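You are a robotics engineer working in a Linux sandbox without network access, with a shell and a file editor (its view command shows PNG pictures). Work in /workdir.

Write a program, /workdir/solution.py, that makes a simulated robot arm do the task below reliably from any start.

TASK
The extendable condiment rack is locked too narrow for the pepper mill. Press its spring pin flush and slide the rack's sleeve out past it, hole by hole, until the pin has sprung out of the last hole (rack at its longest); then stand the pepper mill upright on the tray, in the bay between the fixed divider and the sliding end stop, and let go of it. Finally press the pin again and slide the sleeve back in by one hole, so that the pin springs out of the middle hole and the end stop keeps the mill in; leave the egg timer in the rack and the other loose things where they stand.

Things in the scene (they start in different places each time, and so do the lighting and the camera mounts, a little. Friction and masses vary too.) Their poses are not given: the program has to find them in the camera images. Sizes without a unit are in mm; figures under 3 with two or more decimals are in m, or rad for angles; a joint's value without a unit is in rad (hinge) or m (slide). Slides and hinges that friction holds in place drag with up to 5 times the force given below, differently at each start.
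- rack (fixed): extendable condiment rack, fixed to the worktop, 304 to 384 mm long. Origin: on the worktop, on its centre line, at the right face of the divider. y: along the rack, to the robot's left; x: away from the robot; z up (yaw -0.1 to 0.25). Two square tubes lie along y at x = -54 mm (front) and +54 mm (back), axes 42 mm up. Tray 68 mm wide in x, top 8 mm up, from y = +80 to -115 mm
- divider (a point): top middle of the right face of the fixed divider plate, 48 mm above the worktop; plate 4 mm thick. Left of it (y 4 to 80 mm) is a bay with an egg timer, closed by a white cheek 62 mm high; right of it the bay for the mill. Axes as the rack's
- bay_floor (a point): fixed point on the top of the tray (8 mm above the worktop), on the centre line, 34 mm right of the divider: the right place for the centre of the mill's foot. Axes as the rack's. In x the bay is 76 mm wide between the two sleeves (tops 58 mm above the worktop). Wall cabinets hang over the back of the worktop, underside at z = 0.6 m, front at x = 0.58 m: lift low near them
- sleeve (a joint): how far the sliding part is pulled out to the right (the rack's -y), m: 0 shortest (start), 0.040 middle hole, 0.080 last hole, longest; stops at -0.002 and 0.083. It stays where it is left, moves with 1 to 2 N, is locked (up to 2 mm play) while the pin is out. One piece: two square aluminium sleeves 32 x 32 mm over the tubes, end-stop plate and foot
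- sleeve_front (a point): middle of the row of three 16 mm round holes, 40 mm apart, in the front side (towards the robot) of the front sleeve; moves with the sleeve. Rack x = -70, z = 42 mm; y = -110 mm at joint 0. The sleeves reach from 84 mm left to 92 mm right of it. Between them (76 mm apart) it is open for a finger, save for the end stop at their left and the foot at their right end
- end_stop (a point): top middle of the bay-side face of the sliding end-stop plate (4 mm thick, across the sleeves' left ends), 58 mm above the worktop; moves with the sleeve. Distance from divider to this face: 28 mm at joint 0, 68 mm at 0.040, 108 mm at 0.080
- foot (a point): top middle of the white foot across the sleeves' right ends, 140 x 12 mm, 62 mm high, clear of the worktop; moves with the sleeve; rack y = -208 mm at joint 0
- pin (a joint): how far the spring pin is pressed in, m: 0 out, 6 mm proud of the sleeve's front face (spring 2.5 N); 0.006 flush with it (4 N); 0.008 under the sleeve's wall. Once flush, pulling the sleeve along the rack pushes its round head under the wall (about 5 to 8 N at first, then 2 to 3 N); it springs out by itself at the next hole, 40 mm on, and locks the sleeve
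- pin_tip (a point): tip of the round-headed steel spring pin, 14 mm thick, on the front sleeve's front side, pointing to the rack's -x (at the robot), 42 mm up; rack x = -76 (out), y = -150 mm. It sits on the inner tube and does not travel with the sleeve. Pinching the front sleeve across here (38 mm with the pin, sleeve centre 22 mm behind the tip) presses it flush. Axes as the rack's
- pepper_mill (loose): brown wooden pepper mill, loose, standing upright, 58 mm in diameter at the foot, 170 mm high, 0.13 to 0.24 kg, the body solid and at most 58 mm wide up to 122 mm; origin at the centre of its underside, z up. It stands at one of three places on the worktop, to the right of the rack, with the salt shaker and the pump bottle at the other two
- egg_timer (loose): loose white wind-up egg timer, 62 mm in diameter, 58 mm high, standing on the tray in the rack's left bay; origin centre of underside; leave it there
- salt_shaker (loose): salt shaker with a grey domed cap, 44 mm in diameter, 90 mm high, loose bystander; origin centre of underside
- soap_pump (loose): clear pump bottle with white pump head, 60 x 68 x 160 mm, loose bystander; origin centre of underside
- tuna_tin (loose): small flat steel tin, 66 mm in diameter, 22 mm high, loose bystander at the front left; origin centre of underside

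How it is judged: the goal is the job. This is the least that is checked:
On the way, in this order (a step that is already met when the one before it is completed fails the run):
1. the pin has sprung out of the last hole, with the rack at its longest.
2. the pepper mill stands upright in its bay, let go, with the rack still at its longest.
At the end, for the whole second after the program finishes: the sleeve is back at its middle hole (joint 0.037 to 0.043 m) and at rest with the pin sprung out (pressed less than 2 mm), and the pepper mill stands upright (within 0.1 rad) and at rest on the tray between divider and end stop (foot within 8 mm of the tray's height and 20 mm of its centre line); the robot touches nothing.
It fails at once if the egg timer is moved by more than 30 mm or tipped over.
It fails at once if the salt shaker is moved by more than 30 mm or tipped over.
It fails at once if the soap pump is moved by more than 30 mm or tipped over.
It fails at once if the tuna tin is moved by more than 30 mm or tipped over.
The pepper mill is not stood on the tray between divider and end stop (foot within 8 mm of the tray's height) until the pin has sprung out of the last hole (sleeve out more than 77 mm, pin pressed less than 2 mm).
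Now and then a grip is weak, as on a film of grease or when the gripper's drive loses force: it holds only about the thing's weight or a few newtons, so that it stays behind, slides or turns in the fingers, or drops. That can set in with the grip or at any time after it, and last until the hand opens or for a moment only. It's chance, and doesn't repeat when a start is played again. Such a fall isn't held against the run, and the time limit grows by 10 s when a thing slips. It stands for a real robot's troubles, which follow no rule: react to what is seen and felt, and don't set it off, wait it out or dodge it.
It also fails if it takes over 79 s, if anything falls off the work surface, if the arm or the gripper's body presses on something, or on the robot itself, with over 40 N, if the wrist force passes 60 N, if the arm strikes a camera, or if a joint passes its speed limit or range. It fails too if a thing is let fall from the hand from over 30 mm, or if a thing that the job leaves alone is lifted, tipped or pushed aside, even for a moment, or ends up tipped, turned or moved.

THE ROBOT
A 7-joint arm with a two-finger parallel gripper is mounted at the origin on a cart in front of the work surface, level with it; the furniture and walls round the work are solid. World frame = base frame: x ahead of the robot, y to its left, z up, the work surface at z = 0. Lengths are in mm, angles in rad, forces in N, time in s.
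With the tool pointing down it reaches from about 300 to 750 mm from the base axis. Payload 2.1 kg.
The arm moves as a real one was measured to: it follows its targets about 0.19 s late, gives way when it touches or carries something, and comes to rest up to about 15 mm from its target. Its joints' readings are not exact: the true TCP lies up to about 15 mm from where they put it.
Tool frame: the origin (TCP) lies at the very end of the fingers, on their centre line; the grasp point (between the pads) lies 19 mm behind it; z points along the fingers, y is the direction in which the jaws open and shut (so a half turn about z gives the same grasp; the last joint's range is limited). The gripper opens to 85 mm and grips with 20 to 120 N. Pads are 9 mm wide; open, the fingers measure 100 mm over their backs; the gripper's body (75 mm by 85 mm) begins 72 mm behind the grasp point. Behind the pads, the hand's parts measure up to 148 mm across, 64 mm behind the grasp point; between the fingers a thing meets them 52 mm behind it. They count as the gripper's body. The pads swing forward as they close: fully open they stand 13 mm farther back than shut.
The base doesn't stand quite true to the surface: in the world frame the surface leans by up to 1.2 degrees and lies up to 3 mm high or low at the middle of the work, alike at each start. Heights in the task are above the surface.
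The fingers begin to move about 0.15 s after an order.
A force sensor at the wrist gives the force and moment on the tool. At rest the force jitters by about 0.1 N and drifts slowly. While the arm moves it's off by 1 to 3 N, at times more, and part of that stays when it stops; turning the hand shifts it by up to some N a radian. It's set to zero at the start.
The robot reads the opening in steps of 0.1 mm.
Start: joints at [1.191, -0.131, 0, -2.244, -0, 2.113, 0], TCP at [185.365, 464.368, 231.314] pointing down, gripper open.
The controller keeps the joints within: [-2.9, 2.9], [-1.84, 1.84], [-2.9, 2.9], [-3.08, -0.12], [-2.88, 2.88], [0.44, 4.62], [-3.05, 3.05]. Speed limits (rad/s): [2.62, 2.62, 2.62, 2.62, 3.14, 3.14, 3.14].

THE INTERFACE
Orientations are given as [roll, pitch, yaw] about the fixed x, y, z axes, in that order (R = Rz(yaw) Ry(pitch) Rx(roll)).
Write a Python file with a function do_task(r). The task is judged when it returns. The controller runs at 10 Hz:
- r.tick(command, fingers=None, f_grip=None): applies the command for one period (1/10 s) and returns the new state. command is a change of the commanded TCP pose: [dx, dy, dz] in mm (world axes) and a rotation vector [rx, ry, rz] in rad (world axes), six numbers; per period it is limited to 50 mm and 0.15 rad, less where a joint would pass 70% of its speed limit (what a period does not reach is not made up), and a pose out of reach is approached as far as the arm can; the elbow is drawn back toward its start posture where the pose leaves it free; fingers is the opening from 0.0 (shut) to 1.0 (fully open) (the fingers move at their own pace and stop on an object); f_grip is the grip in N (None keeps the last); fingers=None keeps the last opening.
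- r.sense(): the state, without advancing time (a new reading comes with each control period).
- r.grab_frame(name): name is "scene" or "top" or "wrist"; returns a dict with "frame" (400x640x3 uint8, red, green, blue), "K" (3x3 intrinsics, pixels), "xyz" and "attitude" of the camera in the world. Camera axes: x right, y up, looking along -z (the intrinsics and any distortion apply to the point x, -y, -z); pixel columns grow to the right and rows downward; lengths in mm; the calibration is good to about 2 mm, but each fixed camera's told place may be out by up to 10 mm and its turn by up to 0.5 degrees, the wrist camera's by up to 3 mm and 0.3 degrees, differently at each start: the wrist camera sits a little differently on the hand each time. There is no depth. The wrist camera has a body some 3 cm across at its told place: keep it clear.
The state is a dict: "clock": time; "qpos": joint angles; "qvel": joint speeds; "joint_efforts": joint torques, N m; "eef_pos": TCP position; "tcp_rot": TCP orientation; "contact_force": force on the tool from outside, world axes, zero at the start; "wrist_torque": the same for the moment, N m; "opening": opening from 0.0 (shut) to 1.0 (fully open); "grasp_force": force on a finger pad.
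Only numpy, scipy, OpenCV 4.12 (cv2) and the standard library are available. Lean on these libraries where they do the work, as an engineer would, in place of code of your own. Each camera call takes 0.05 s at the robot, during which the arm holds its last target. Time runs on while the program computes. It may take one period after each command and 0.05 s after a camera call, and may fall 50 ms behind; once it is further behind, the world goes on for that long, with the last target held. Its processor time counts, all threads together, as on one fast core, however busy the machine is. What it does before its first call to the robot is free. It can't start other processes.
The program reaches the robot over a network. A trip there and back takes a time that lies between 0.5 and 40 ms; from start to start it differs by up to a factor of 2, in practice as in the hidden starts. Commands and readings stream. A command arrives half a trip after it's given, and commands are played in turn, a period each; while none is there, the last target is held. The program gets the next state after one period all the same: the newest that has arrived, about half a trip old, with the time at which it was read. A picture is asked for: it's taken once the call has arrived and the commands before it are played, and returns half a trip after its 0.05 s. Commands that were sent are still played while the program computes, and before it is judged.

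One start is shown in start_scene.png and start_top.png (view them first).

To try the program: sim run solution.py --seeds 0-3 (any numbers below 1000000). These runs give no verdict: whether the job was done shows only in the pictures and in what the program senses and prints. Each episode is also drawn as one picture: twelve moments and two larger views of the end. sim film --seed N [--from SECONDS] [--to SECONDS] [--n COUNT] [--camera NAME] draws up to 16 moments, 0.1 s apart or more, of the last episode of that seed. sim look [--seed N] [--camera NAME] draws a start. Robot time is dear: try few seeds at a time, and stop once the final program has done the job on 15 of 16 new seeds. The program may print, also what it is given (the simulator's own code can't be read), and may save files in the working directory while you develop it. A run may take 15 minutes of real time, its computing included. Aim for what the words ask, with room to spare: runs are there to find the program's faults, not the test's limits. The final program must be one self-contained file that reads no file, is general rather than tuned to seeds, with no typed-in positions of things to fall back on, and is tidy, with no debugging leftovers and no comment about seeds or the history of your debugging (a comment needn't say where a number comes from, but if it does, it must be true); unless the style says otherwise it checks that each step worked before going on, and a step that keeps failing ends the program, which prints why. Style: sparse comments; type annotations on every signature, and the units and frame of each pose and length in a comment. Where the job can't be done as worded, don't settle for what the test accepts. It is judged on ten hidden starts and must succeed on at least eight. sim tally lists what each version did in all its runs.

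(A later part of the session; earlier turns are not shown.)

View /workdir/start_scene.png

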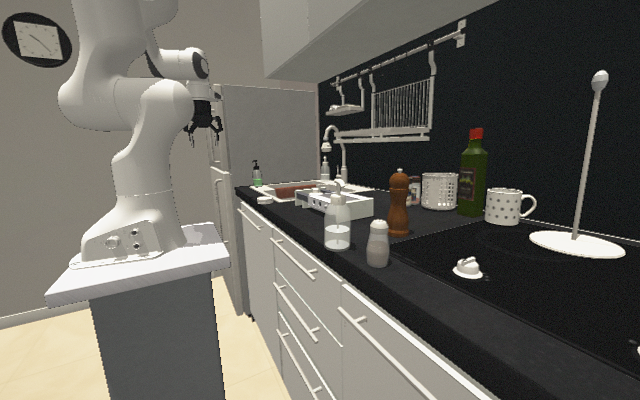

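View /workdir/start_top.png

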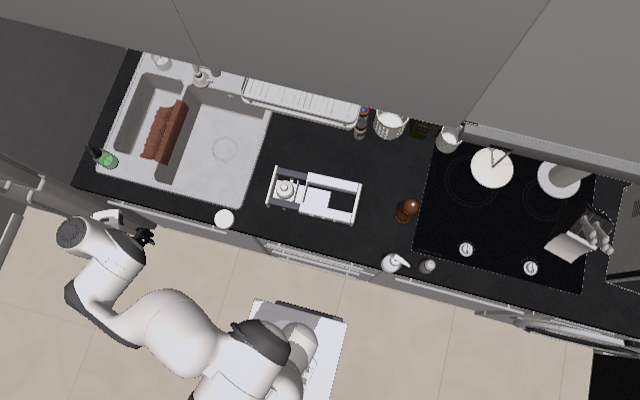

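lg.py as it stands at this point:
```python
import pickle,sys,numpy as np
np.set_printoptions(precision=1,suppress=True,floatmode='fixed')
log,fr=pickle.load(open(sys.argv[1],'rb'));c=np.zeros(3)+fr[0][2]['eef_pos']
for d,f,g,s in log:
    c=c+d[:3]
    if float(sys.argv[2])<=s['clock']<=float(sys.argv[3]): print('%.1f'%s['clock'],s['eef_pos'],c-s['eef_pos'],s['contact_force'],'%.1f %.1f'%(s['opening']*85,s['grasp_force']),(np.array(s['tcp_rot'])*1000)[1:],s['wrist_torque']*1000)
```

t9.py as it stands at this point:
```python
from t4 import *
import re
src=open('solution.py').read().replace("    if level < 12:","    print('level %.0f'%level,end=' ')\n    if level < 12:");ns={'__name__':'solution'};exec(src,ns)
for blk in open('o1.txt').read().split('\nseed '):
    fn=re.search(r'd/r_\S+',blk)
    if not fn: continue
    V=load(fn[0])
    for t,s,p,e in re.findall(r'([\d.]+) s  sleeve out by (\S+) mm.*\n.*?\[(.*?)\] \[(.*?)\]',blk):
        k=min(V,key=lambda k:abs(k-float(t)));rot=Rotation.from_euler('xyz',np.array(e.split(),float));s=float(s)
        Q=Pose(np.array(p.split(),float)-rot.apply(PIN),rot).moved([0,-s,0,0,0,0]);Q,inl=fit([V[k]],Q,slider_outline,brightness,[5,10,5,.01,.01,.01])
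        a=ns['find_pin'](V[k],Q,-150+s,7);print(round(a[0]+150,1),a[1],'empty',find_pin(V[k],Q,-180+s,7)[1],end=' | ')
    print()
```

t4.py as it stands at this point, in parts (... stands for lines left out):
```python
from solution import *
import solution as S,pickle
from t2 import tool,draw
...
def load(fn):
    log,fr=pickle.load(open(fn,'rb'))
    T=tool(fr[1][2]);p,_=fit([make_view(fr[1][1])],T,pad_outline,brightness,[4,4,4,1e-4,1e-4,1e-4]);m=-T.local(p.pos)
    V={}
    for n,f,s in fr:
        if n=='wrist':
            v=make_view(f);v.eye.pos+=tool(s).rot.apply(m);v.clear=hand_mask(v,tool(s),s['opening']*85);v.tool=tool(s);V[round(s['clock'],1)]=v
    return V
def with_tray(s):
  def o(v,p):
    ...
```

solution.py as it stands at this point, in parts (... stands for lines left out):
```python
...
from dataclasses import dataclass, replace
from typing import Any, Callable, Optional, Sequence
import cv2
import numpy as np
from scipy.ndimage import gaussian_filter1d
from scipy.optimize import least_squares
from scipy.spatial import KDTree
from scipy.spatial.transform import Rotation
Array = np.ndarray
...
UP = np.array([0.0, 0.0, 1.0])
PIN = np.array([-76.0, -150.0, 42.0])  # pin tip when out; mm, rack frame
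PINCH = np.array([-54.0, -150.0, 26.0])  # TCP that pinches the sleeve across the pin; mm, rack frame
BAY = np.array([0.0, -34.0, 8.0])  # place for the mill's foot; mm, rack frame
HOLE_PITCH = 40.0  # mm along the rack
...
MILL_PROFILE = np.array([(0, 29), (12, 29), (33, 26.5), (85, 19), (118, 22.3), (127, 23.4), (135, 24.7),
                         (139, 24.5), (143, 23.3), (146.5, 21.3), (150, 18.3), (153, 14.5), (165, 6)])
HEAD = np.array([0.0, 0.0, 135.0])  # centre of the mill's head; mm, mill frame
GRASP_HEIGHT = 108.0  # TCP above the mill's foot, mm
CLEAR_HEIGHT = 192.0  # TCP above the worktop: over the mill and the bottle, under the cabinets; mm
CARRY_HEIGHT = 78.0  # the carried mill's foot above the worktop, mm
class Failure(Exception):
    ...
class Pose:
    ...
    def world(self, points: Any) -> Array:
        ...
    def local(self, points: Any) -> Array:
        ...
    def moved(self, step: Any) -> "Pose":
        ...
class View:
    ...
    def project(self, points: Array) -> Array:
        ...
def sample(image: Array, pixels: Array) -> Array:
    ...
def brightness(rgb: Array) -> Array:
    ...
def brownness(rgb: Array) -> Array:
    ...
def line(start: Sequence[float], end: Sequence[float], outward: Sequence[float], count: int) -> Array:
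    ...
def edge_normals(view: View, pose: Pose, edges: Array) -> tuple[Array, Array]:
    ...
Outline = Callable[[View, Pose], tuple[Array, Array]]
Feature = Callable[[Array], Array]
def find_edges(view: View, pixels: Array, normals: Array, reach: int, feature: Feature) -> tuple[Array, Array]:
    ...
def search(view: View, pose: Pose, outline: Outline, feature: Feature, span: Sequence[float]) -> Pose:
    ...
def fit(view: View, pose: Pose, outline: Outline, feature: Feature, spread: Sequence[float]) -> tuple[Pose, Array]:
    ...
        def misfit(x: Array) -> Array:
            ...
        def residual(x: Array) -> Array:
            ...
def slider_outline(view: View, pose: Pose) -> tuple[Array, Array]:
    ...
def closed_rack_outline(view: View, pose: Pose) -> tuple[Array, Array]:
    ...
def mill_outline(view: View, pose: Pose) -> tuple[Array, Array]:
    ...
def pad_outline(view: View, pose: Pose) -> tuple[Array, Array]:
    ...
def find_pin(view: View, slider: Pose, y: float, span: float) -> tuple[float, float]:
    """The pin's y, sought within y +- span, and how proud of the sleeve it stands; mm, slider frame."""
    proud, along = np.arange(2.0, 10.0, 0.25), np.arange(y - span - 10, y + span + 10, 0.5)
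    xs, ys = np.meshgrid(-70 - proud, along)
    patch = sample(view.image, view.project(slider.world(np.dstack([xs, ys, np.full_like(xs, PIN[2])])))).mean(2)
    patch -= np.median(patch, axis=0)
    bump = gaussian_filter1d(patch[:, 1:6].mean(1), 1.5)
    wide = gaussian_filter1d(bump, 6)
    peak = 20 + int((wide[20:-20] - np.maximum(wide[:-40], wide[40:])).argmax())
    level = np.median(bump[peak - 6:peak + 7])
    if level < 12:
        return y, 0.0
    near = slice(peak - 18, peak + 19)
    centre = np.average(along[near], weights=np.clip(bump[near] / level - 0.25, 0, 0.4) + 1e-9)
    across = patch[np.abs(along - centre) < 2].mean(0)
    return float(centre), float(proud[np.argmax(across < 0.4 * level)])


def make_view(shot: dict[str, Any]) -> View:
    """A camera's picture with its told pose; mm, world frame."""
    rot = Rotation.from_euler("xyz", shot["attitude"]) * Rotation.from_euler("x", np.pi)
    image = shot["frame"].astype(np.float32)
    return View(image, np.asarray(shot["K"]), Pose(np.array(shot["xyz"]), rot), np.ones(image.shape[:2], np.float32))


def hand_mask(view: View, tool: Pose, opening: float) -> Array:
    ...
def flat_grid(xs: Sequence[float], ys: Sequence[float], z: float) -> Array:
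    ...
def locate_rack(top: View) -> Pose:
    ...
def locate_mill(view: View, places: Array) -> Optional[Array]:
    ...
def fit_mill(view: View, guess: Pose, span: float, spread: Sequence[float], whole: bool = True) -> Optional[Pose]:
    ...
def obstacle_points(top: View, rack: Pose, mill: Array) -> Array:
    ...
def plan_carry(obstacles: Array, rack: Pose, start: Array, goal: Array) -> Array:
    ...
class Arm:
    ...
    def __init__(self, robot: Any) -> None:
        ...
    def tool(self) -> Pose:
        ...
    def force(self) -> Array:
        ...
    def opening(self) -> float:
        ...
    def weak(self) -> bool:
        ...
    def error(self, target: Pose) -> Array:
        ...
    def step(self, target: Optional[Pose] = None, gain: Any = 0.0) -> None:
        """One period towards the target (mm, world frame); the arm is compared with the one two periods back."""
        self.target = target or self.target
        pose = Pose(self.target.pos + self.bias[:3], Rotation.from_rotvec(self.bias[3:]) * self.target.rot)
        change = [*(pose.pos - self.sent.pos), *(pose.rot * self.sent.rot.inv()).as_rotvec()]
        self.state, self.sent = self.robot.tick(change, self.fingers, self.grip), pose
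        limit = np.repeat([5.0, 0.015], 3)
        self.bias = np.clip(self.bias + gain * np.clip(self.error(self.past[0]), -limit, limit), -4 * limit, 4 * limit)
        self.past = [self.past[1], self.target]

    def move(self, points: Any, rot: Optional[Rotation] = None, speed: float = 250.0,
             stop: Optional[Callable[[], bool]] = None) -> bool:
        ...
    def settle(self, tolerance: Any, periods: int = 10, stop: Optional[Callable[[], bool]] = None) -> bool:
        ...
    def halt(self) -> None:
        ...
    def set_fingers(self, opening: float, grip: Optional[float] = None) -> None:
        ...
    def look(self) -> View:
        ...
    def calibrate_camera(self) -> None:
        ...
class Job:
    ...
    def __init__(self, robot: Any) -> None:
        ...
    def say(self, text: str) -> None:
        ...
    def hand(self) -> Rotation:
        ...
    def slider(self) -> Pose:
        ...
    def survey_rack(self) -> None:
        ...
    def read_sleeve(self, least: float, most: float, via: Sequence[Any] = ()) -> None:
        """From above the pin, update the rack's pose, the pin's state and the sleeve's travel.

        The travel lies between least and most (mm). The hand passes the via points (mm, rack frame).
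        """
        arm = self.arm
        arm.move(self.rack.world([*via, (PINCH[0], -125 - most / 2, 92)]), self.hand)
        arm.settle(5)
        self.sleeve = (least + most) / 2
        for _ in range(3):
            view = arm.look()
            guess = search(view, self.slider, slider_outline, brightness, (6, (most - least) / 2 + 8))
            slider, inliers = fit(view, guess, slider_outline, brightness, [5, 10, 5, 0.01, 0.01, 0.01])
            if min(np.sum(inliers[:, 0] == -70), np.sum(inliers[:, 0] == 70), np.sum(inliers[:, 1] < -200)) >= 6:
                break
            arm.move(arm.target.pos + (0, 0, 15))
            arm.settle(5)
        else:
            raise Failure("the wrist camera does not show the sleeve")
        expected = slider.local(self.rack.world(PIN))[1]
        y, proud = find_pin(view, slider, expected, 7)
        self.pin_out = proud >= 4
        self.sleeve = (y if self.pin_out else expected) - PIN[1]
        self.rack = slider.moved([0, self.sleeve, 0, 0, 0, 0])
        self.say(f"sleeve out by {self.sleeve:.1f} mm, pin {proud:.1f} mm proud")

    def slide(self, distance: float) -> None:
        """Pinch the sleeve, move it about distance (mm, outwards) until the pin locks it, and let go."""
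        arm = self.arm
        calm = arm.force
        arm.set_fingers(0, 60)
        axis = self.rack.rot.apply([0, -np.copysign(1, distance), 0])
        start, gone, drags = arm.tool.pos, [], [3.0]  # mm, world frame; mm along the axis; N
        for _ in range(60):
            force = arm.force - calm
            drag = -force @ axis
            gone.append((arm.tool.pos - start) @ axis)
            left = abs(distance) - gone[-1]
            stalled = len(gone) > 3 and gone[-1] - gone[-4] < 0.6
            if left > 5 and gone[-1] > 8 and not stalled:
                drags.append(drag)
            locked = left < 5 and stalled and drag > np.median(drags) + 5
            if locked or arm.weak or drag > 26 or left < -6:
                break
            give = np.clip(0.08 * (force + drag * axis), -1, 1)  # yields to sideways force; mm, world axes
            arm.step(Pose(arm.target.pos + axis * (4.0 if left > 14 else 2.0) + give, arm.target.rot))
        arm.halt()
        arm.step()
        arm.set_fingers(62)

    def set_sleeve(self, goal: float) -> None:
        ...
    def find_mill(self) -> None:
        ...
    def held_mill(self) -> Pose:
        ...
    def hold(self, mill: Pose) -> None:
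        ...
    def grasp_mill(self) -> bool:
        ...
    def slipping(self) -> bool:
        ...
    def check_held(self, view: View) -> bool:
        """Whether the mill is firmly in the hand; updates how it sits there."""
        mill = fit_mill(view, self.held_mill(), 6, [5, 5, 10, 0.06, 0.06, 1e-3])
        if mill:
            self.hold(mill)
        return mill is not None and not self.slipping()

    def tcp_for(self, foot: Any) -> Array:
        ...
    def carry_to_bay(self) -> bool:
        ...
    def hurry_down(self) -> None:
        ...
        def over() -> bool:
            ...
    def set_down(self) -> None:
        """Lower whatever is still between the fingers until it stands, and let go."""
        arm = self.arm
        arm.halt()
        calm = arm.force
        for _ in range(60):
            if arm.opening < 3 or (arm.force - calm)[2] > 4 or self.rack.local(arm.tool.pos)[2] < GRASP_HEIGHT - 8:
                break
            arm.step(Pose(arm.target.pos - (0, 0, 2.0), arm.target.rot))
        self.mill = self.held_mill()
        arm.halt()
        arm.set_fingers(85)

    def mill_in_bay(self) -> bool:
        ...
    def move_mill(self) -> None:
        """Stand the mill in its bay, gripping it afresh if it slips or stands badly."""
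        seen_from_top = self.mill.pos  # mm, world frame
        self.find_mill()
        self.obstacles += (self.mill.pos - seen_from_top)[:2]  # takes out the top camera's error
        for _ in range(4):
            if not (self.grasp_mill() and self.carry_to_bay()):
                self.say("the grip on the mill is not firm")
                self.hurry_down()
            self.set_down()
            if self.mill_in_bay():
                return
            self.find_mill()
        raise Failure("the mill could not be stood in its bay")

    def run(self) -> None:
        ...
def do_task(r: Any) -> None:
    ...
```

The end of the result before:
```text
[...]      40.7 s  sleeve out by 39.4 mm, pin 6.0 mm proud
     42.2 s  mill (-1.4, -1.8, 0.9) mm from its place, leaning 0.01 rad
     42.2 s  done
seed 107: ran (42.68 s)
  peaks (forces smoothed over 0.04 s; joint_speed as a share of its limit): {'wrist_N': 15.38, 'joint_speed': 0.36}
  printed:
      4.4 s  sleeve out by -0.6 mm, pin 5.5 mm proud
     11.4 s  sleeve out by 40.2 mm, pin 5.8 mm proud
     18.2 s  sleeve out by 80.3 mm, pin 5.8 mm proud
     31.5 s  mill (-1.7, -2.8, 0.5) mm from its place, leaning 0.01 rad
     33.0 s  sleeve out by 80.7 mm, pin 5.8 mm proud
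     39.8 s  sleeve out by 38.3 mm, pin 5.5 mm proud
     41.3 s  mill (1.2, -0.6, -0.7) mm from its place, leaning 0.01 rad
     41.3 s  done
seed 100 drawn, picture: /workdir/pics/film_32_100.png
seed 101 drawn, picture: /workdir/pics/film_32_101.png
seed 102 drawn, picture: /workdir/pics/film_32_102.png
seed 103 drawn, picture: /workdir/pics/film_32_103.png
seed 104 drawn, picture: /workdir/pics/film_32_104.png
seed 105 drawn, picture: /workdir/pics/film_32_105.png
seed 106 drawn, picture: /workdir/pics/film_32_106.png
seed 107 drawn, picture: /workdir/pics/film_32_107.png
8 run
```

```bash
cd /workdir; python3 - <<'E'
s=open('solution.py').read()
s=s.replace("            self.hold(mill)\n","            self.hold(mill); self.say(f'held {self.held.pos.round(1)} rack {self.rack.local(mill.pos).round(1)} {(self.rack.rot.inv()*mill.rot).as_rotvec().round(3)}')\n")
s=s.replace("        self.mill = self.held_mill()\n","        self.mill = self.held_mill(); self.say(f'down {self.rack.local(self.mill.pos).round(1)}')\n")
s=s.replace("        y, proud = find_pin(view, slider, expected, 7)\n","        y, proud = find_pin(view, slider, expected, 7); _pk.dump((view.image,view.K,view.eye.pos,view.eye.rot,slider.pos,slider.rot,expected),open('d/pin_%d_%d.pkl'%(self.rack.pos[0],arm.state['clock']),'wb'))\n")
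open('dev.py','w').write(s+open('harness.txt').read())
E
sim run dev.py --seeds 101,105; ls d/pin*
```

View /workdir/pics/film_32_101.png

```text
seed 101: ran (45.37 s)
  peaks (forces smoothed over 0.04 s; joint_speed as a share of its limit): {'wrist_N': 15.3, 'joint_speed': 0.35}
  printed:
      4.3 s  sleeve out by -0.7 mm, pin 5.8 mm proud
     11.8 s  sleeve out by 40.6 mm, pin 5.5 mm proud
     18.8 s  sleeve out by 80.0 mm, pin 5.8 mm proud
     28.2 s  held [  2.   -1.5 107. ] rack [-119.7  -74.1   79.5] [0.017 0.021 0.   ]
     30.1 s  held [  2.3  -1.4 110.4] rack [  4.  -32.5  74.8] [0.011 0.014 0.002]
     31.6 s  held [  2.6  -1.6 112.7] rack [  2.5 -34.2  23.8] [-0.002  0.014  0.002]
     33.4 s  down [ -3.9 -37.3   4. ]
     34.0 s  mill (-3.7, -5.8, 0.7) mm from its place, leaning 0.04 rad
     35.5 s  sleeve out by 81.0 mm, pin 5.8 mm proud
     42.5 s  sleeve out by 37.5 mm, pin 5.5 mm proud
     44.0 s  mill (-1.7, -0.7, -2.7) mm from its place, leaning 0.03 rad
     44.0 s  done
    d/r_13008_5613.pkl
seed 105: ran (49.22 s)
  peaks (forces smoothed over 0.04 s; joint_speed as a share of its limit): {'wrist_N': 14.28, 'joint_speed': 0.33}
  printed:
      4.3 s  sleeve out by -0.7 mm, pin 5.8 mm proud
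     11.2 s  sleeve out by 40.6 mm, pin 5.5 mm proud
     17.9 s  sleeve out by 80.8 mm, pin 2.0 mm proud
     23.8 s  sleeve out by 80.0 mm, pin 5.8 mm proud
     31.9 s  held [  3.6  -1.3 109.5] rack [-124.6  -76.4   79.9] [ 0.009  0.012 -0.002]
     33.8 s  held [  4.1  -1.5 111.5] rack [  2.9 -31.7  74.6] [0.011 0.02  0.002]
     35.3 s  held [  4.4  -1.7 113.6] rack [  1.5 -33.9  26.6] [-0.001  0.012  0.002]
     37.1 s  down [  1.1 -35.5   3.3]
     37.7 s  mill (1.0, -2.2, -0.9) mm from its place, leaning 0.04 rad
     39.4 s  sleeve out by 78.5 mm, pin 6.0 mm proud
     46.3 s  sleeve out by 38.4 mm, pin 5.8 mm proud
     47.9 s  mill (3.5, -1.1, -0.3) mm from its place, leaning 0.03 rad
     47.9 s  done
    d/r_14064_4888.pkl
seed 101 drawn, picture: /workdir/pics/film_34_101.png
seed 105 drawn, picture: /workdir/pics/film_34_105.png
2 run
d/pin_539_11.pkl
d/pin_539_17.pkl
d/pin_539_23.pkl
d/pin_539_46.pkl
d/pin_541_39.pkl
d/pin_541_4.pkl
d/pin_554_11.pkl
d/pin_554_18.pkl
d/pin_554_42.pkl
d/pin_556_35.pkl
d/pin_556_4.pkl
```

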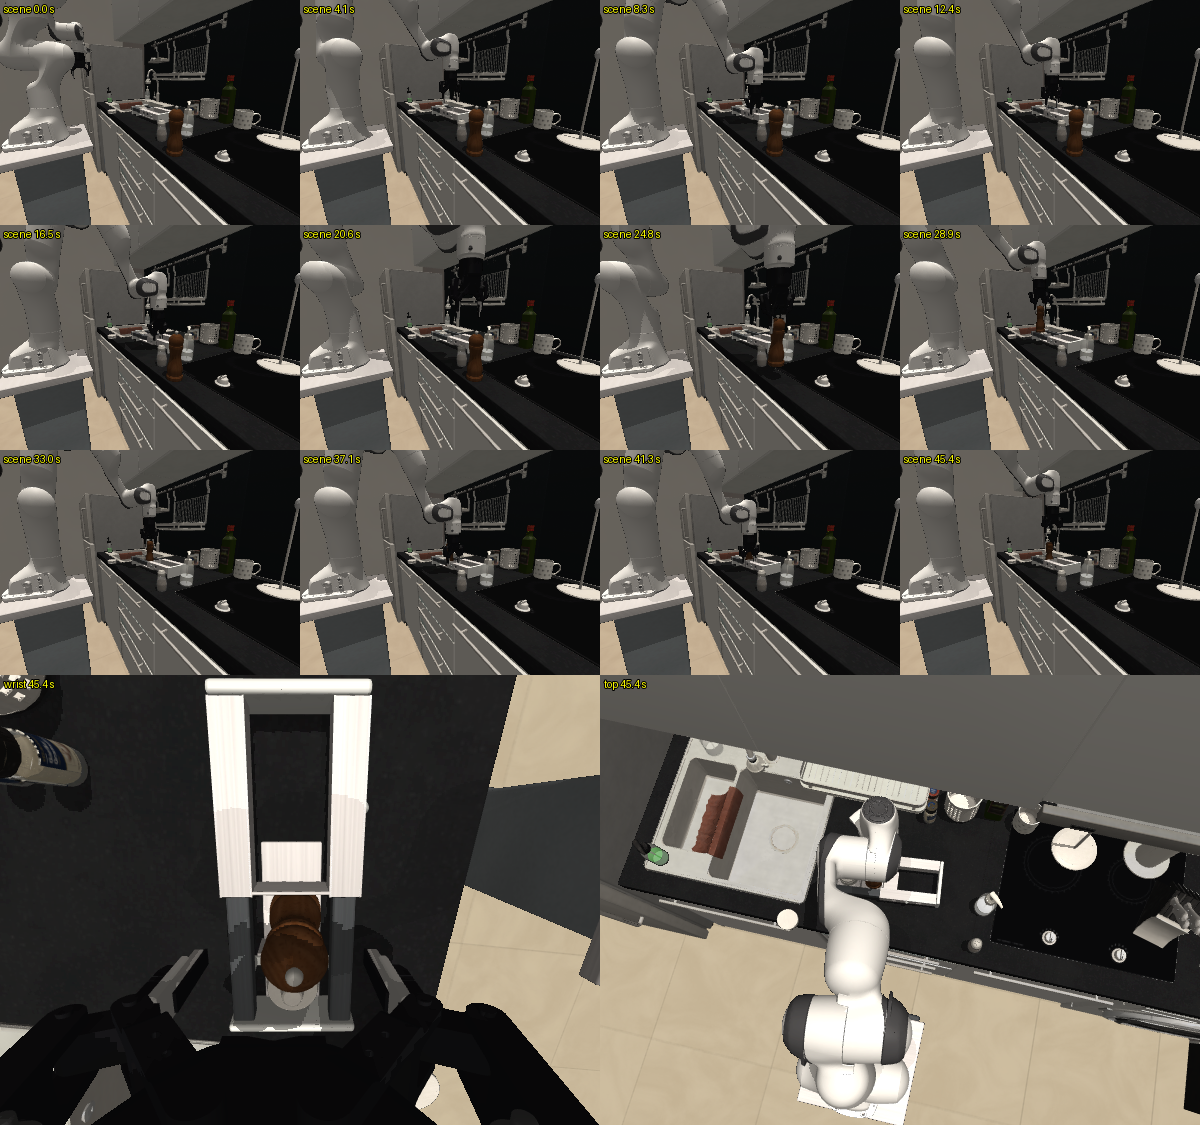

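```bash
cd /workdir; python3 lg.py d/r_13008_5613.pkl 31.4 34; python3 - <<'E'
from solution import *
import pickle
ims=[]
for t in (11,17,23,46):
    im,K,ep,er,sp,sr,ex=pickle.load(open(f'd/pin_539_{t}.pkl','rb'));v=View(im,K,Pose(ep,er),None);S=Pose(sp,sr)
    xs,ys=np.meshgrid(np.arange(-60,-90,-.1),np.arange(ex-25,ex+25,.1));p=sample(im,v.project(S.world(np.dstack([xs,ys,xs*0+42]))))
    ims.append((255*(p/255)**.6).astype(np.uint8));print(t,ex,find_pin(v,S,ex,7));print(p[250,100:200:5].mean(1).round());print(p[::20,128].mean(1).round())
cv2.imwrite('a.png',np.hstack(ims)[...,::-1])
E
```

View /workdir/a.png

```text
31.4 [559.8  93.1 147.1] [ 1.0 -1.3  5.3] [-0.9 -0.2 -2.1] 45.4 81.0 [  22.7 1673.3] [-4.9  3.8 41.2]
31.5 [560.2  93.1 146.5] [-0.0 -1.4  6.0] [-0.7 -0.8 -1.7] 45.4 81.0 [  23.0 1673.4] [-16.2   5.3  35.7]
31.6 [560.2  93.0 145.9] [-0.8 -1.3  7.0] [-0.6 -0.9 -1.7] 45.4 81.0 [  23.4 1673.4] [-14.7   2.3  37.5]
31.8 [560.0  92.7 145.3] [-1.4 -1.1  5.0] [-0.9 -0.7 -1.5] 45.4 81.0 [  24.0 1673.2] [-8.6 13.5 29.8]
31.9 [559.7  92.5 144.5] [-1.5 -0.9  2.2] [-0.7 -0.8 -1.8] 45.4 81.0 [  24.3 1673.2] [  2.5 -20.4  32.9]
32.0 [559.0  92.3 142.9] [-1.1 -0.6  1.0] [-0.8 -1.0 -2.1] 45.4 81.0 [  24.5 1673.2] [-0.8  0.3 27.5]
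32.1 [557.9  92.0 140.8] [-0.2 -0.2  3.4] [-1.1 -0.6 -1.9] 45.4 81.0 [  24.8 1673.2] [-1.3  4.7 18.0]
32.2 [556.8  91.7 139.1] [0.8 0.4 5.1] [-1.1 -0.4 -2.1] 45.4 81.0 [  25.2 1673.3] [-26.8  15.6  25.1]
32.3 [556.3  91.6 138.4] [1.6 0.8 5.3] [-0.6 -0.6 -1.9] 45.4 81.0 [  25.6 1673.4] [-7.9  9.3 20.1]
32.4 [556.3  91.5 138.3] [ 0.7 -0.0  6.0] [-0.8 -0.5 -2.1] 45.4 81.0 [  26.0 1673.4] [-5.7 10.7 27.6]
32.5 [556.3  91.2 138.3] [0.6 0.3 4.1] [-0.7 -0.6 -2.2] 45.4 81.0 [  26.5 1673.0] [ 16.0 -15.9  21.1]
32.6 [556.3  90.7 138.0] [0.6 0.8 2.3] [-1.0 -0.5 -1.6] 45.4 81.0 [  26.9 1672.3] [ 0.3 -8.5 26.1]
32.7 [556.1  90.2 137.3] [0.9 1.3 1.1] [-0.6 -0.8 -2.0] 45.4 81.0 [  27.2 1671.7] [-22.8   0.8  16.0]
32.8 [555.5  90.0 136.1] [1.4 1.5 0.3] [-0.7 -0.4 -2.4] 45.4 81.0 [  27.4 1671.7] [-8.7  8.3 41.6]
32.9 [554.8  89.9 134.7] [ 2.1  1.6 -0.4] [-0.8 -0.3 -1.8] 45.4 81.0 [  27.6 1671.8] [-14.9  26.0  38.4]
33.0 [554.3  89.9 133.2] [ 2.6  1.6 -0.9] [-0.6 -0.5 -2.4] 45.4 81.0 [  27.7 1672.1] [-4.5 24.6 29.1]
33.1 [554.1  89.9 131.5] [ 2.9  1.6 -1.1] [-0.5 -0.5 -1.8] 45.4 81.0 [  27.8 1672.2] [-16.8  15.7  23.5]
33.2 [554.0  89.8 129.5] [ 3.0  1.7 -1.1] [-0.5 -0.8 -1.9] 45.4 81.0 [  27.8 1672.3] [-8.0 13.2 31.7]
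33.3 [553.9  89.8 127.4] [ 3.0  1.7 -1.0] [-0.9 -0.7 -1.4] 45.4 81.0 [  27.7 1672.4] [-11.1  13.9  24.1]
33.4 [553.9  89.8 125.3] [ 3.0  1.7 -1.0] [-3.4 -1.3  8.1] 45.4 82.7 [  27.7 1672.4] [-331.6  696.6   13.0]
33.5 [554.4  89.7 125.4] [ 0.1 -0.0  5.9] [-1.0 -0.6 -0.1] 45.4 81.2 [  27.9 1672.2] [ 28.7 121.3  35.4]
33.6 [554.5  89.5 125.4] [0.1 0.2 5.9] [-0.9 -0.3 -0.2] 45.4 81.2 [  28.2 1672.0] [128.5  55.2  39.6]
33.7 [554.5  89.2 125.3] [0.1 0.5 5.9] [-1.3 -0.8 -0.2] 51.4 0.0 [  28.5 1671.6] [-34.8  65.0  20.0]
33.8 [554.7  88.7 125.5] [-0.1  1.0  5.8] [-0.7 -0.4  0.2] 66.3 0.0 [  28.8 1670.7] [-21.2  24.2  34.5]
33.9 [554.7  88.3 125.5] [-0.1  1.4  5.8] [-0.8 -0.5  0.3] 81.2 0.0 [  29.1 1670.2] [-4.2  9.5 38.3]
34.0 [554.8  88.3 125.5] [-0.2  1.4  5.8] [-1.0 -0.5  0.0] 85.0 0.0 [  29.3 1670.1] [-15.3  20.4  25.3]
11 -108.6903499088702 (-109.44614212859929, 5.5)
[115. 112. 102.  93.  89.  86.  85.  82.  79.  73.  64.  52.  41.  32.
  27.  28.  30.  26.  24.  25.]
[18. 15. 21. 13. 12. 15. 19. 16. 13. 44. 74. 79. 84. 85. 80. 50. 31. 33.
 30. 30. 32. 32. 33. 28. 26.]
17 -69.1707355283033 (-67.94428483367616, 2.0)
[111. 107. 100.  94.  88.  90.  95.  98.  97.  91.  79.  65.  52.  40.
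  29.  26.  26.  28.  30.  28.]
[ 19.  17.  17.  18.  23.  20.  29.  29.  28.  43.  66.  78.  83. 108.
 139. 114.  42.  37.  37.  37.  40.  40.  38.  37.  34.]
23 -71.92045415941405 (-69.99940209428047, 5.75)
[112. 109. 104.  98.  94.  91.  88.  86.  86.  82.  76.  64.  52.  39.
  33.  30.  31.  29.  25.  26.]
[ 15.  18.  15.  19.  23.  22.  32.  26.  28.  39.  68.  77.  81. 113.
 153. 131.  58.  33.  40.  36.  35.  38.  35.  32.  32.]
46 -111.39981512955453 (-111.61724807119822, 5.75)
[115. 109. 100.  94.  89.  89.  88.  85.  81.  75.  67.  58.  47.  37.
  28.  29.  29.  29.  30.  31.]
[17. 18. 16. 14. 12. 22. 25. 31. 31. 46. 71. 83. 85. 87. 87. 72. 37. 30.
 29. 26. 32. 32. 35. 32. 34.]
```

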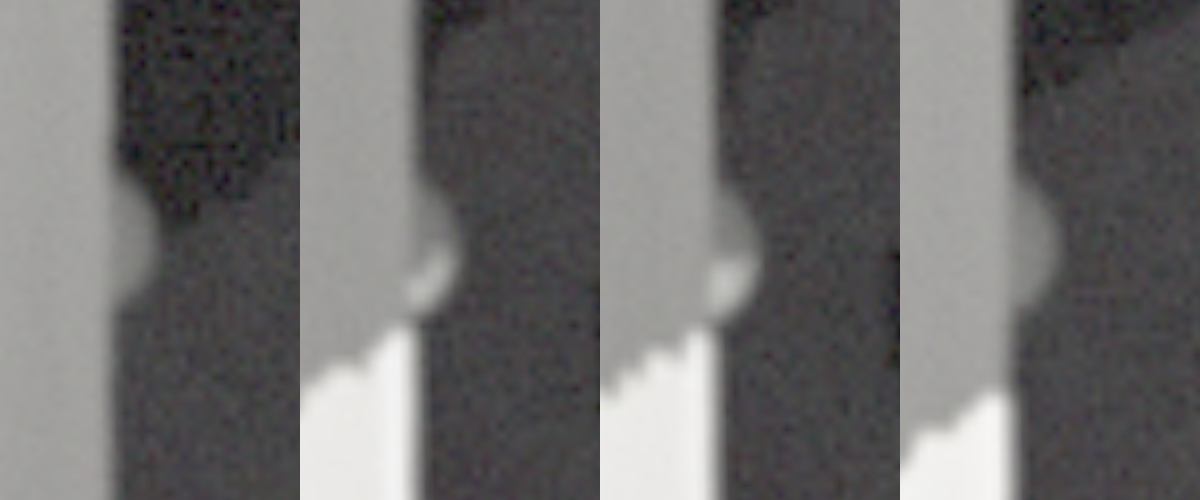

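```bash
cd /workdir; python3 - <<'E'
s=open('solution.py').read()
def rep(a,b):
    global s
    assert a in s,a
    s=s.replace(a,b)
a=s.index("    bump = gaussian_filter1d(patch");b=s.index("def make_view")
s=s[:a]+'''    bump = np.minimum(gaussian_filter1d(patch[:, 1:6].mean(1), 1.5), 40)  # capped: part of the pin may glint
    wide = gaussian_filter1d(bump, 6)
    peak = 20 + int((wide[20:-20] - np.maximum(wide[:-40], wide[40:])).argmax())
    level = np.median(bump[peak - 6:peak + 7])
    if level < 15:
        return y, 0.0
    near = slice(peak - 18, peak + 19)
    centre = np.average(along[near], weights=np.clip(bump[near] / level - 0.5, 0, 0.4) + 1e-9)
    across = patch[np.abs(along - centre) < 2].mean(0)
    return float(centre), float(proud[across >= 0.4 * across.max()].max())


'''+s[b:]
rep('''        arm = self.arm
        arm.halt()
        calm = arm.force
        for _ in range(60):
            if arm.opening''','''        arm = self.arm
        calm = arm.force
        for _ in range(60):
            if arm.opening''')
rep("arm.step(Pose(arm.target.pos - (0, 0, 2.0), arm.target.rot))","arm.step(Pose(arm.target.pos - (0, 0, 1.6), arm.target.rot), np.array([0.3, 0.3, 0, 0.15, 0.15, 0.15]))")
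rep('''                self.hurry_down()
''','''                self.hurry_down()
                self.arm.halt()
''')
rep('''"""One period towards the target (mm, world frame); the arm is compared with the one two periods back."""''','''"""One period towards the target (mm, world frame).

        The arm follows late, so the error that gain feeds back is taken from the target two periods ago.
        """''')
open('solution.py','w').write(s)
t=open('t9.py').read().replace('level < 12','level < 15');open('t9.py','w').write(t.replace('fit([V[k]],','fit(V[k],'))
t=open('t4.py').read().replace('fit([make_view(fr[1][1])],','fit(make_view(fr[1][1]),');open('t4.py','w').write(t)
E
python3 t9.py | sed 's/level [0-9]* //g'; python3 - <<'E'
from solution import *
import pickle,glob
for f in sorted(glob.glob('d/pin_*')):
    im,K,ep,er,sp,sr,ex=pickle.load(open(f,'rb'));v=View(im,K,Pose(ep,er),None);print(f,round(ex,1),np.round(find_pin(v,Pose(sp,sr),ex,7),2),find_pin(v,Pose(sp,sr),ex-30,7)[1])
E
awk 'length>120{print FILENAME": "FNR}' solution.py
```

```text
-0.7 5.25 empty 0.0 | 41.1 5.75 empty 0.0 | 81.1 5.75 empty 0.0 | 81.2 5.75 empty 0.0 | 38.3 5.75 empty 0.0 | 
-1.1 5.25 empty 0.0 | 39.7 5.25 empty 0.0 | 80.0 5.5 empty 0.0 | 80.1 5.5 empty 0.0 | 37.1 5.25 empty 0.0 | 
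-0.7 5.25 empty 0.0 | 41.1 5.75 empty 0.0 | 81.0 5.5 empty 0.0 | 81.8 5.75 empty 0.0 | 38.2 5.5 empty 0.0 | 
-1.1 5.25 empty 0.0 | 40.1 5.5 empty 0.0 | 80.4 5.75 empty 0.0 | 80.8 6.0 empty 0.0 | 37.7 5.5 empty 0.0 | 
-0.5 5.25 empty 0.0 | 40.9 5.5 empty 0.0 | 81.4 5.75 empty 0.0 | 81.5 5.75 empty 0.0 | 38.1 5.25 empty 0.0 | 
-0.7 5.0 empty 0.0 | 40.9 5.0 empty 0.0 | 80.3 5.25 empty 0.0 | 80.5 5.0 empty 0.0 | 37.3 5.0 empty 0.0 | 
-1.1 4.75 empty 0.0 | 40.0 5.25 empty 0.0 | 80.2 5.5 empty 0.0 | 80.4 5.5 empty 0.0 | 37.5 5.25 empty 0.0 | 
-1.2 5.0 empty 0.0 | 39.7 5.5 empty 0.0 | 79.8 5.5 empty 0.0 | 80.0 5.5 empty 0.0 | 37.2 5.25 empty 0.0 | 
d/pin_539_11.pkl -108.7 [-109.45    5.25] 0.0
d/pin_539_17.pkl -69.2 [-68.3   5.5] 0.0
d/pin_539_23.pkl -71.9 [-70.71   5.5 ] 0.0
d/pin_539_46.pkl -111.4 [-111.58    5.5 ] 0.0
d/pin_541_39.pkl -69.7 [-71.49   5.75] 0.0
d/pin_541_4.pkl -149.9 [-150.73    5.25] 0.0
d/pin_554_11.pkl -108.7 [-109.43    5.25] 0.0
d/pin_554_18.pkl -69.0 [-69.75   5.5 ] 0.0
d/pin_554_42.pkl -111.5 [-112.42    5.25] 0.0
d/pin_556_35.pkl -69.6 [-69.12   5.25] 0.0
d/pin_556_4.pkl -149.9 [-150.66    5.5 ] 0.0
```

```bash
cd /workdir; sed -i "s/^_PLAN=.*/_PLAN={'15509':[(3,12,'weak'),(4,40,'weak')],'13929':[(1,15,'weak'),(4,8,'open'),(6,15,'open')]}/" inj.txt; cat solution.py harness.txt inj.txt > faults.py; sim run faults.py --seeds 0,2; sim tally | tail -2
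```

```text
seed 0: ran (59.87 s)
  peaks (forces smoothed over 0.04 s; joint_speed as a share of its limit): {'wrist_N': 16.77, 'joint_speed': 0.29}
  printed:
      4.5 s  sleeve out by -0.1 mm, pin 5.5 mm proud
     11.3 s  sleeve out by 41.2 mm, pin 5.5 mm proud
     17.3 s  sleeve out by 81.4 mm, pin 5.8 mm proud
    INJECT ['weak'] 22.6083
     22.6 s  the grip on the mill is not firm
    INJECT ['weak'] 33.3083
     33.3 s  the grip on the mill is not firm
     48.3 s  mill (-0.9, -0.6, -0.6) mm from its place, leaning 0.02 rad
     49.9 s  sleeve out by 81.8 mm, pin 5.8 mm proud
     57.0 s  sleeve out by 39.3 mm, pin 5.5 mm proud
     58.5 s  mill (2.6, -0.1, 0.2) mm from its place, leaning 0.02 rad
     58.5 s  done
    d/r_15509_5549.pkl
seed 2: ran (56.83 s)
  peaks (forces smoothed over 0.04 s; joint_speed as a share of its limit): {'wrist_N': 15.02, 'joint_speed': 0.29}
  printed:
      4.6 s  sleeve out by 0.2 mm, pin 5.2 mm proud
    INJECT ['weak'] 8.4083
     10.2 s  sleeve out by 25.8 mm, pin 0.0 mm proud
     16.3 s  sleeve out by 41.7 mm, pin 5.2 mm proud
     22.7 s  sleeve out by 82.0 mm, pin 5.5 mm proud
    INJECT ['open'] 27.5667
     27.7 s  the grip on the mill is not firm
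     41.0 s  mill (0.4, 0.9, 0.6) mm from its place, leaning 0.03 rad
     42.5 s  sleeve out by 82.1 mm, pin 5.2 mm proud
    INJECT ['open'] 46.075
     48.0 s  sleeve out by 60.5 mm, pin 0.0 mm proud
     54.0 s  sleeve out by 39.7 mm, pin 5.5 mm proud
     55.5 s  mill (2.5, 2.4, 1.6) mm from its place, leaning 0.00 rad
     55.5 s  done
    d/r_13929_7386.pkl
seed 0 drawn, picture: /workdir/pics/film_36_0.png
seed 2 drawn, picture: /workdir/pics/film_36_2.png
2 run
version 9, faults.py: 2 runs, on seeds 0,2; peak wrist force 17 N, highest fall 0 mm, largest shift of a thing to be left alone 0 mm
The program as it stands hasn't run.
```

```bash
cd /workdir; sim run solution.py --seeds 200-207 > o3.txt; sim run solution.py --seeds 208-215 > o4.txt; cat o3.txt o4.txt | grep -v -E "drawn|printed" | sed 's/(forces smoothed.*limit)//'; sim tally | tail -2
```

```text
seed 200: ran (44.52 s)
  peaks : {'wrist_N': 15.59, 'joint_speed': 0.3}
      4.3 s  sleeve out by -0.7 mm, pin 5.2 mm proud
     11.0 s  sleeve out by 40.3 mm, pin 5.5 mm proud
     16.8 s  sleeve out by 80.4 mm, pin 5.5 mm proud
     33.5 s  mill (-2.0, -0.5, 1.7) mm from its place, leaning 0.03 rad
     35.1 s  sleeve out by 80.7 mm, pin 5.5 mm proud
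     41.6 s  sleeve out by 38.3 mm, pin 5.2 mm proud
     43.2 s  mill (1.3, 0.8, -2.1) mm from its place, leaning 0.02 rad
     43.2 s  done
seed 201: ran (44.57 s)
  peaks : {'wrist_N': 16.15, 'joint_speed': 0.34}
      4.5 s  sleeve out by -0.9 mm, pin 5.2 mm proud
     11.8 s  sleeve out by 40.9 mm, pin 5.5 mm proud
     19.2 s  sleeve out by 80.9 mm, pin 5.5 mm proud
     33.2 s  mill (1.1, -2.0, 0.4) mm from its place, leaning 0.03 rad
     34.7 s  sleeve out by 81.5 mm, pin 5.5 mm proud
     41.7 s  sleeve out by 38.4 mm, pin 5.5 mm proud
     43.2 s  mill (2.1, -1.6, -0.6) mm from its place, leaning 0.03 rad
     43.2 s  done
seed 202: ran (44.97 s)
  peaks : {'wrist_N': 15.29, 'joint_speed': 0.34}
      4.3 s  sleeve out by -0.6 mm, pin 5.2 mm proud
     11.5 s  sleeve out by 40.8 mm, pin 5.5 mm proud
     18.4 s  sleeve out by 81.0 mm, pin 5.8 mm proud
     33.7 s  mill (1.7, -1.8, 0.1) mm from its place, leaning 0.04 rad
     35.2 s  sleeve out by 81.4 mm, pin 5.8 mm proud
     42.1 s  sleeve out by 38.7 mm, pin 5.8 mm proud
     43.6 s  mill (3.5, -1.9, -0.2) mm from its place, leaning 0.03 rad
     43.6 s  done
seed 203: ran (42.97 s)
  peaks : {'wrist_N': 14.63, 'joint_speed': 0.3}
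      4.5 s  sleeve out by 0.6 mm, pin 5.2 mm proud
     11.3 s  sleeve out by 41.8 mm, pin 5.8 mm proud
     17.2 s  sleeve out by 81.8 mm, pin 5.8 mm proud
     31.6 s  mill (1.1, 0.2, 0.6) mm from its place, leaning 0.04 rad
     33.2 s  sleeve out by 81.8 mm, pin 5.8 mm proud
     40.1 s  sleeve out by 39.3 mm, pin 5.8 mm proud
     41.6 s  mill (3.4, 1.4, 0.2) mm from its place, leaning 0.01 rad
     41.6 s  done
seed 204: ran (42.62 s)
  peaks : {'wrist_N': 14.33, 'joint_speed': 0.3}
      4.3 s  sleeve out by -0.2 mm, pin 5.2 mm proud
     11.2 s  sleeve out by 41.5 mm, pin 5.5 mm proud
     17.2 s  sleeve out by 81.8 mm, pin 4.8 mm proud
     31.2 s  mill (1.1, -0.5, 0.1) mm from its place, leaning 0.02 rad
     32.9 s  sleeve out by 81.7 mm, pin 5.8 mm proud
     39.7 s  sleeve out by 39.4 mm, pin 4.8 mm proud
     41.3 s  mill (3.8, 0.6, -0.8) mm from its place, leaning 0.02 rad
     41.3 s  done
seed 205: ran (43.17 s)
  peaks : {'wrist_N': 14.0, 'joint_speed': 0.31}
      4.5 s  sleeve out by -0.0 mm, pin 5.5 mm proud
     11.5 s  sleeve out by 41.1 mm, pin 5.8 mm proud
     17.5 s  sleeve out by 81.6 mm, pin 6.0 mm proud
     31.7 s  mill (0.9, -1.2, -0.6) mm from its place, leaning 0.03 rad
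     33.2 s  sleeve out by 81.8 mm, pin 5.8 mm proud
     40.3 s  sleeve out by 39.0 mm, pin 5.8 mm proud
     41.8 s  mill (2.4, 0.1, -1.1) mm from its place, leaning 0.03 rad
     41.8 s  done
seed 206: ran (43.17 s)
  peaks : {'wrist_N': 14.18, 'joint_speed': 0.32}
      4.5 s  sleeve out by -0.8 mm, pin 5.0 mm proud
     11.4 s  sleeve out by 41.0 mm, pin 5.2 mm proud
     18.0 s  sleeve out by 81.1 mm, pin 5.5 mm proud
     31.6 s  mill (-0.7, -2.4, 0.6) mm from its place, leaning 0.03 rad
     33.2 s  sleeve out by 81.4 mm, pin 5.2 mm proud
     40.3 s  sleeve out by 38.7 mm, pin 5.2 mm proud
     41.8 s  mill (1.7, -3.1, 1.9) mm from its place, leaning 0.02 rad
     41.8 s  done
seed 207: ran (44.57 s)
  peaks : {'wrist_N': 16.41, 'joint_speed': 0.33}
      4.3 s  sleeve out by -1.5 mm, pin 4.8 mm proud
     11.1 s  sleeve out by 39.4 mm, pin 5.0 mm proud
     17.6 s  sleeve out by 79.3 mm, pin 5.2 mm proud
     33.1 s  mill (0.3, -0.7, 1.5) mm from its place, leaning 0.05 rad
     34.6 s  sleeve out by 79.6 mm, pin 5.2 mm proud
     41.7 s  sleeve out by 37.3 mm, pin 5.0 mm proud
     43.2 s  mill (2.4, -1.1, -1.7) mm from its place, leaning 0.04 rad
     43.2 s  done
8 run
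seed 208: ran (45.27 s)
  peaks : {'wrist_N': 16.0, 'joint_speed': 0.34}
      4.3 s  sleeve out by -0.4 mm, pin 5.5 mm proud
     11.3 s  sleeve out by 40.9 mm, pin 5.5 mm proud
     18.2 s  sleeve out by 81.4 mm, pin 5.5 mm proud
     33.8 s  mill (1.3, -1.7, -0.5) mm from its place, leaning 0.02 rad
     35.4 s  sleeve out by 81.7 mm, pin 6.0 mm proud
     42.4 s  sleeve out by 39.0 mm, pin 5.5 mm proud
     43.9 s  mill (2.8, -1.6, 0.1) mm from its place, leaning 0.02 rad
     43.9 s  done
seed 209: ran (41.37 s)
  peaks : {'wrist_N': 18.39, 'joint_speed': 0.28}
      4.0 s  sleeve out by -1.5 mm, pin 4.5 mm proud
      9.9 s  sleeve out by 38.9 mm, pin 5.0 mm proud
     15.8 s  sleeve out by 78.6 mm, pin 5.2 mm proud
     29.9 s  mill (1.5, 0.0, 0.6) mm from its place, leaning 0.01 rad
     31.5 s  sleeve out by 79.0 mm, pin 5.5 mm proud
     38.4 s  sleeve out by 36.9 mm, pin 5.2 mm proud
     40.0 s  mill (3.9, -0.3, -0.6) mm from its place, leaning 0.02 rad
     40.0 s  done
seed 210: ran (44.67 s)
  peaks : {'wrist_N': 16.69, 'joint_speed': 0.35}
      4.3 s  sleeve out by -0.8 mm, pin 5.2 mm proud
     11.3 s  sleeve out by 40.0 mm, pin 5.5 mm proud
     18.2 s  sleeve out by 80.0 mm, pin 5.8 mm proud
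     33.2 s  mill (-0.2, -2.6, 0.7) mm from its place, leaning 0.02 rad
     34.8 s  sleeve out by 80.4 mm, pin 5.8 mm proud
     41.8 s  sleeve out by 37.9 mm, pin 5.5 mm proud
     43.3 s  mill (2.5, -1.8, -0.1) mm from its place, leaning 0.02 rad
     43.3 s  done
seed 211: ran (44.42 s)
  peaks : {'wrist_N': 17.04, 'joint_speed': 0.34}
      4.3 s  sleeve out by -0.5 mm, pin 5.0 mm proud
     11.3 s  sleeve out by 40.5 mm, pin 5.2 mm proud
     18.2 s  sleeve out by 80.5 mm, pin 5.5 mm proud
     33.2 s  mill (-0.2, 0.3, 1.6) mm from its place, leaning 0.03 rad
     34.8 s  sleeve out by 80.8 mm, pin 5.5 mm proud
     41.5 s  sleeve out by 38.3 mm, pin 5.5 mm proud
     43.1 s  mill (1.7, 1.6, 0.5) mm from its place, leaning 0.01 rad
     43.1 s  done
seed 212: ran (44.82 s, 0.05 s of it while the program computed)
  peaks : {'wrist_N': 15.94, 'joint_speed': 0.37}
      4.4 s  sleeve out by -0.5 mm, pin 5.2 mm proud
     11.7 s  sleeve out by 40.8 mm, pin 5.2 mm proud
     18.6 s  sleeve out by 80.8 mm, pin 5.5 mm proud
     33.5 s  mill (0.6, -0.8, 0.1) mm from its place, leaning 0.02 rad
     35.1 s  sleeve out by 81.4 mm, pin 5.8 mm proud
     41.9 s  sleeve out by 38.5 mm, pin 5.5 mm proud
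     43.5 s  mill (2.8, 0.4, -0.3) mm from its place, leaning 0.02 rad
     43.5 s  done
seed 213: ran (45.13 s, 0.07 s of it while the program computed)
  peaks : {'wrist_N': 14.73, 'joint_speed': 0.31}
      4.5 s  sleeve out by -0.5 mm, pin 5.0 mm proud
     11.4 s  sleeve out by 40.4 mm, pin 5.2 mm proud
     17.8 s  sleeve out by 80.7 mm, pin 5.5 mm proud
     33.6 s  mill (1.2, -1.7, 0.6) mm from its place, leaning 0.04 rad
     35.3 s  sleeve out by 80.8 mm, pin 5.5 mm proud
     42.2 s  sleeve out by 38.2 mm, pin 5.5 mm proud
     43.8 s  mill (2.9, -1.6, 0.0) mm from its place, leaning 0.03 rad
     43.8 s  done
seed 214: ran (44.56 s)
  peaks : {'wrist_N': 15.71, 'joint_speed': 0.36}
      4.2 s  sleeve out by -1.2 mm, pin 4.8 mm proud
     11.6 s  sleeve out by 39.5 mm, pin 5.0 mm proud
     18.6 s  sleeve out by 79.5 mm, pin 5.2 mm proud
     33.4 s  mill (2.2, 0.3, 0.9) mm from its place, leaning 0.02 rad
     35.0 s  sleeve out by 79.7 mm, pin 5.5 mm proud
     41.7 s  sleeve out by 37.0 mm, pin 5.0 mm proud
     43.2 s  mill (3.8, 1.5, 1.2) mm from its place, leaning 0.02 rad
     43.2 s  done
seed 215: ran (43.58 s)
  peaks : {'wrist_N': 14.53, 'joint_speed': 0.36}
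      4.6 s  sleeve out by -0.5 mm, pin 5.5 mm proud
     11.8 s  sleeve out by 40.8 mm, pin 5.5 mm proud
     18.9 s  sleeve out by 81.1 mm, pin 5.8 mm proud
     32.3 s  mill (-0.2, -2.0, 1.3) mm from its place, leaning 0.01 rad
     33.8 s  sleeve out by 81.0 mm, pin 5.8 mm proud
     40.7 s  sleeve out by 38.5 mm, pin 5.8 mm proud
     42.2 s  mill (2.3, -0.4, 2.2) mm from its place, leaning 0.01 rad
     42.2 s  done
8 run
version 9, faults.py: 2 runs, on seeds 0,2; peak wrist force 17 N, highest fall 0 mm, largest shift of a thing to be left alone 0 mm
version 10, solution.py as it stands: 16 runs, on seeds 200-215; peak wrist force 18 N, highest fall 0 mm, largest shift of a thing to be left alone 0 mm
```

```bash
cd /workdir; cat o3.txt o4.txt | grep -o "out by [-0-9.]*" | awk '{a[NR%5]=$3} NR%5==0{printf "start %.1f  end-start %.1f  play at middle hole %.1f\n",a[1],a[0]-a[1],a[2]-a[0]}'; grep -n -i -E "DBG|seed|pickle|open\(|lambda" solution.py; python3 - <<'E'
import ast
for n in ast.walk(ast.parse(open('solution.py').read())):
    if isinstance(n,ast.FunctionDef) and (n.returns is None or any(a.annotation is None and a.arg!='self' for a in n.args.args)): print('unannotated',n.name)
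E
ls pics | grep _209; cp pics/$(ls pics | grep _209 | tail -1) a.png
```

View /workdir/a.png

```text
start -0.7  end-start 39.0  play at middle hole 2.0
start -0.9  end-start 39.3  play at middle hole 2.5
start -0.6  end-start 39.3  play at middle hole 2.1
start 0.6  end-start 38.7  play at middle hole 2.5
start -0.2  end-start 39.6  play at middle hole 2.1
start -0.0  end-start 39.0  play at middle hole 2.1
start -0.8  end-start 39.5  play at middle hole 2.3
start -1.5  end-start 38.8  play at middle hole 2.1
start -0.4  end-start 39.4  play at middle hole 1.9
start -1.5  end-start 38.4  play at middle hole 2.0
start -0.8  end-start 38.7  play at middle hole 2.1
start -0.5  end-start 38.8  play at middle hole 2.2
start -0.5  end-start 39.0  play at middle hole 2.3
start -0.5  end-start 38.7  play at middle hole 2.2
start -1.2  end-start 38.2  play at middle hole 2.5
start -0.5  end-start 39.0  play at middle hole 2.3
film_52_209.png
```

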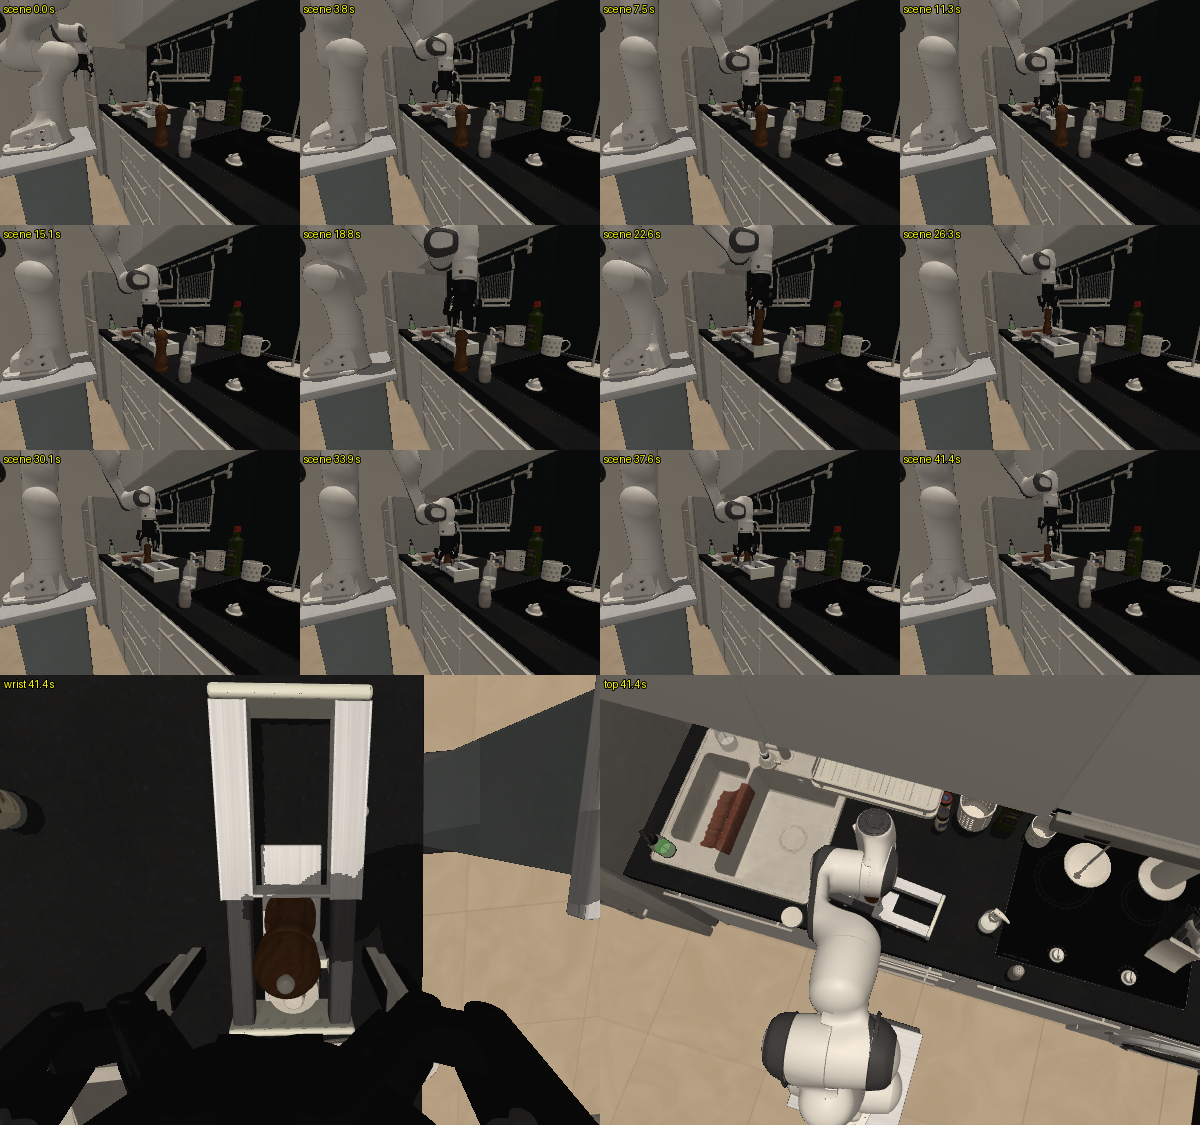

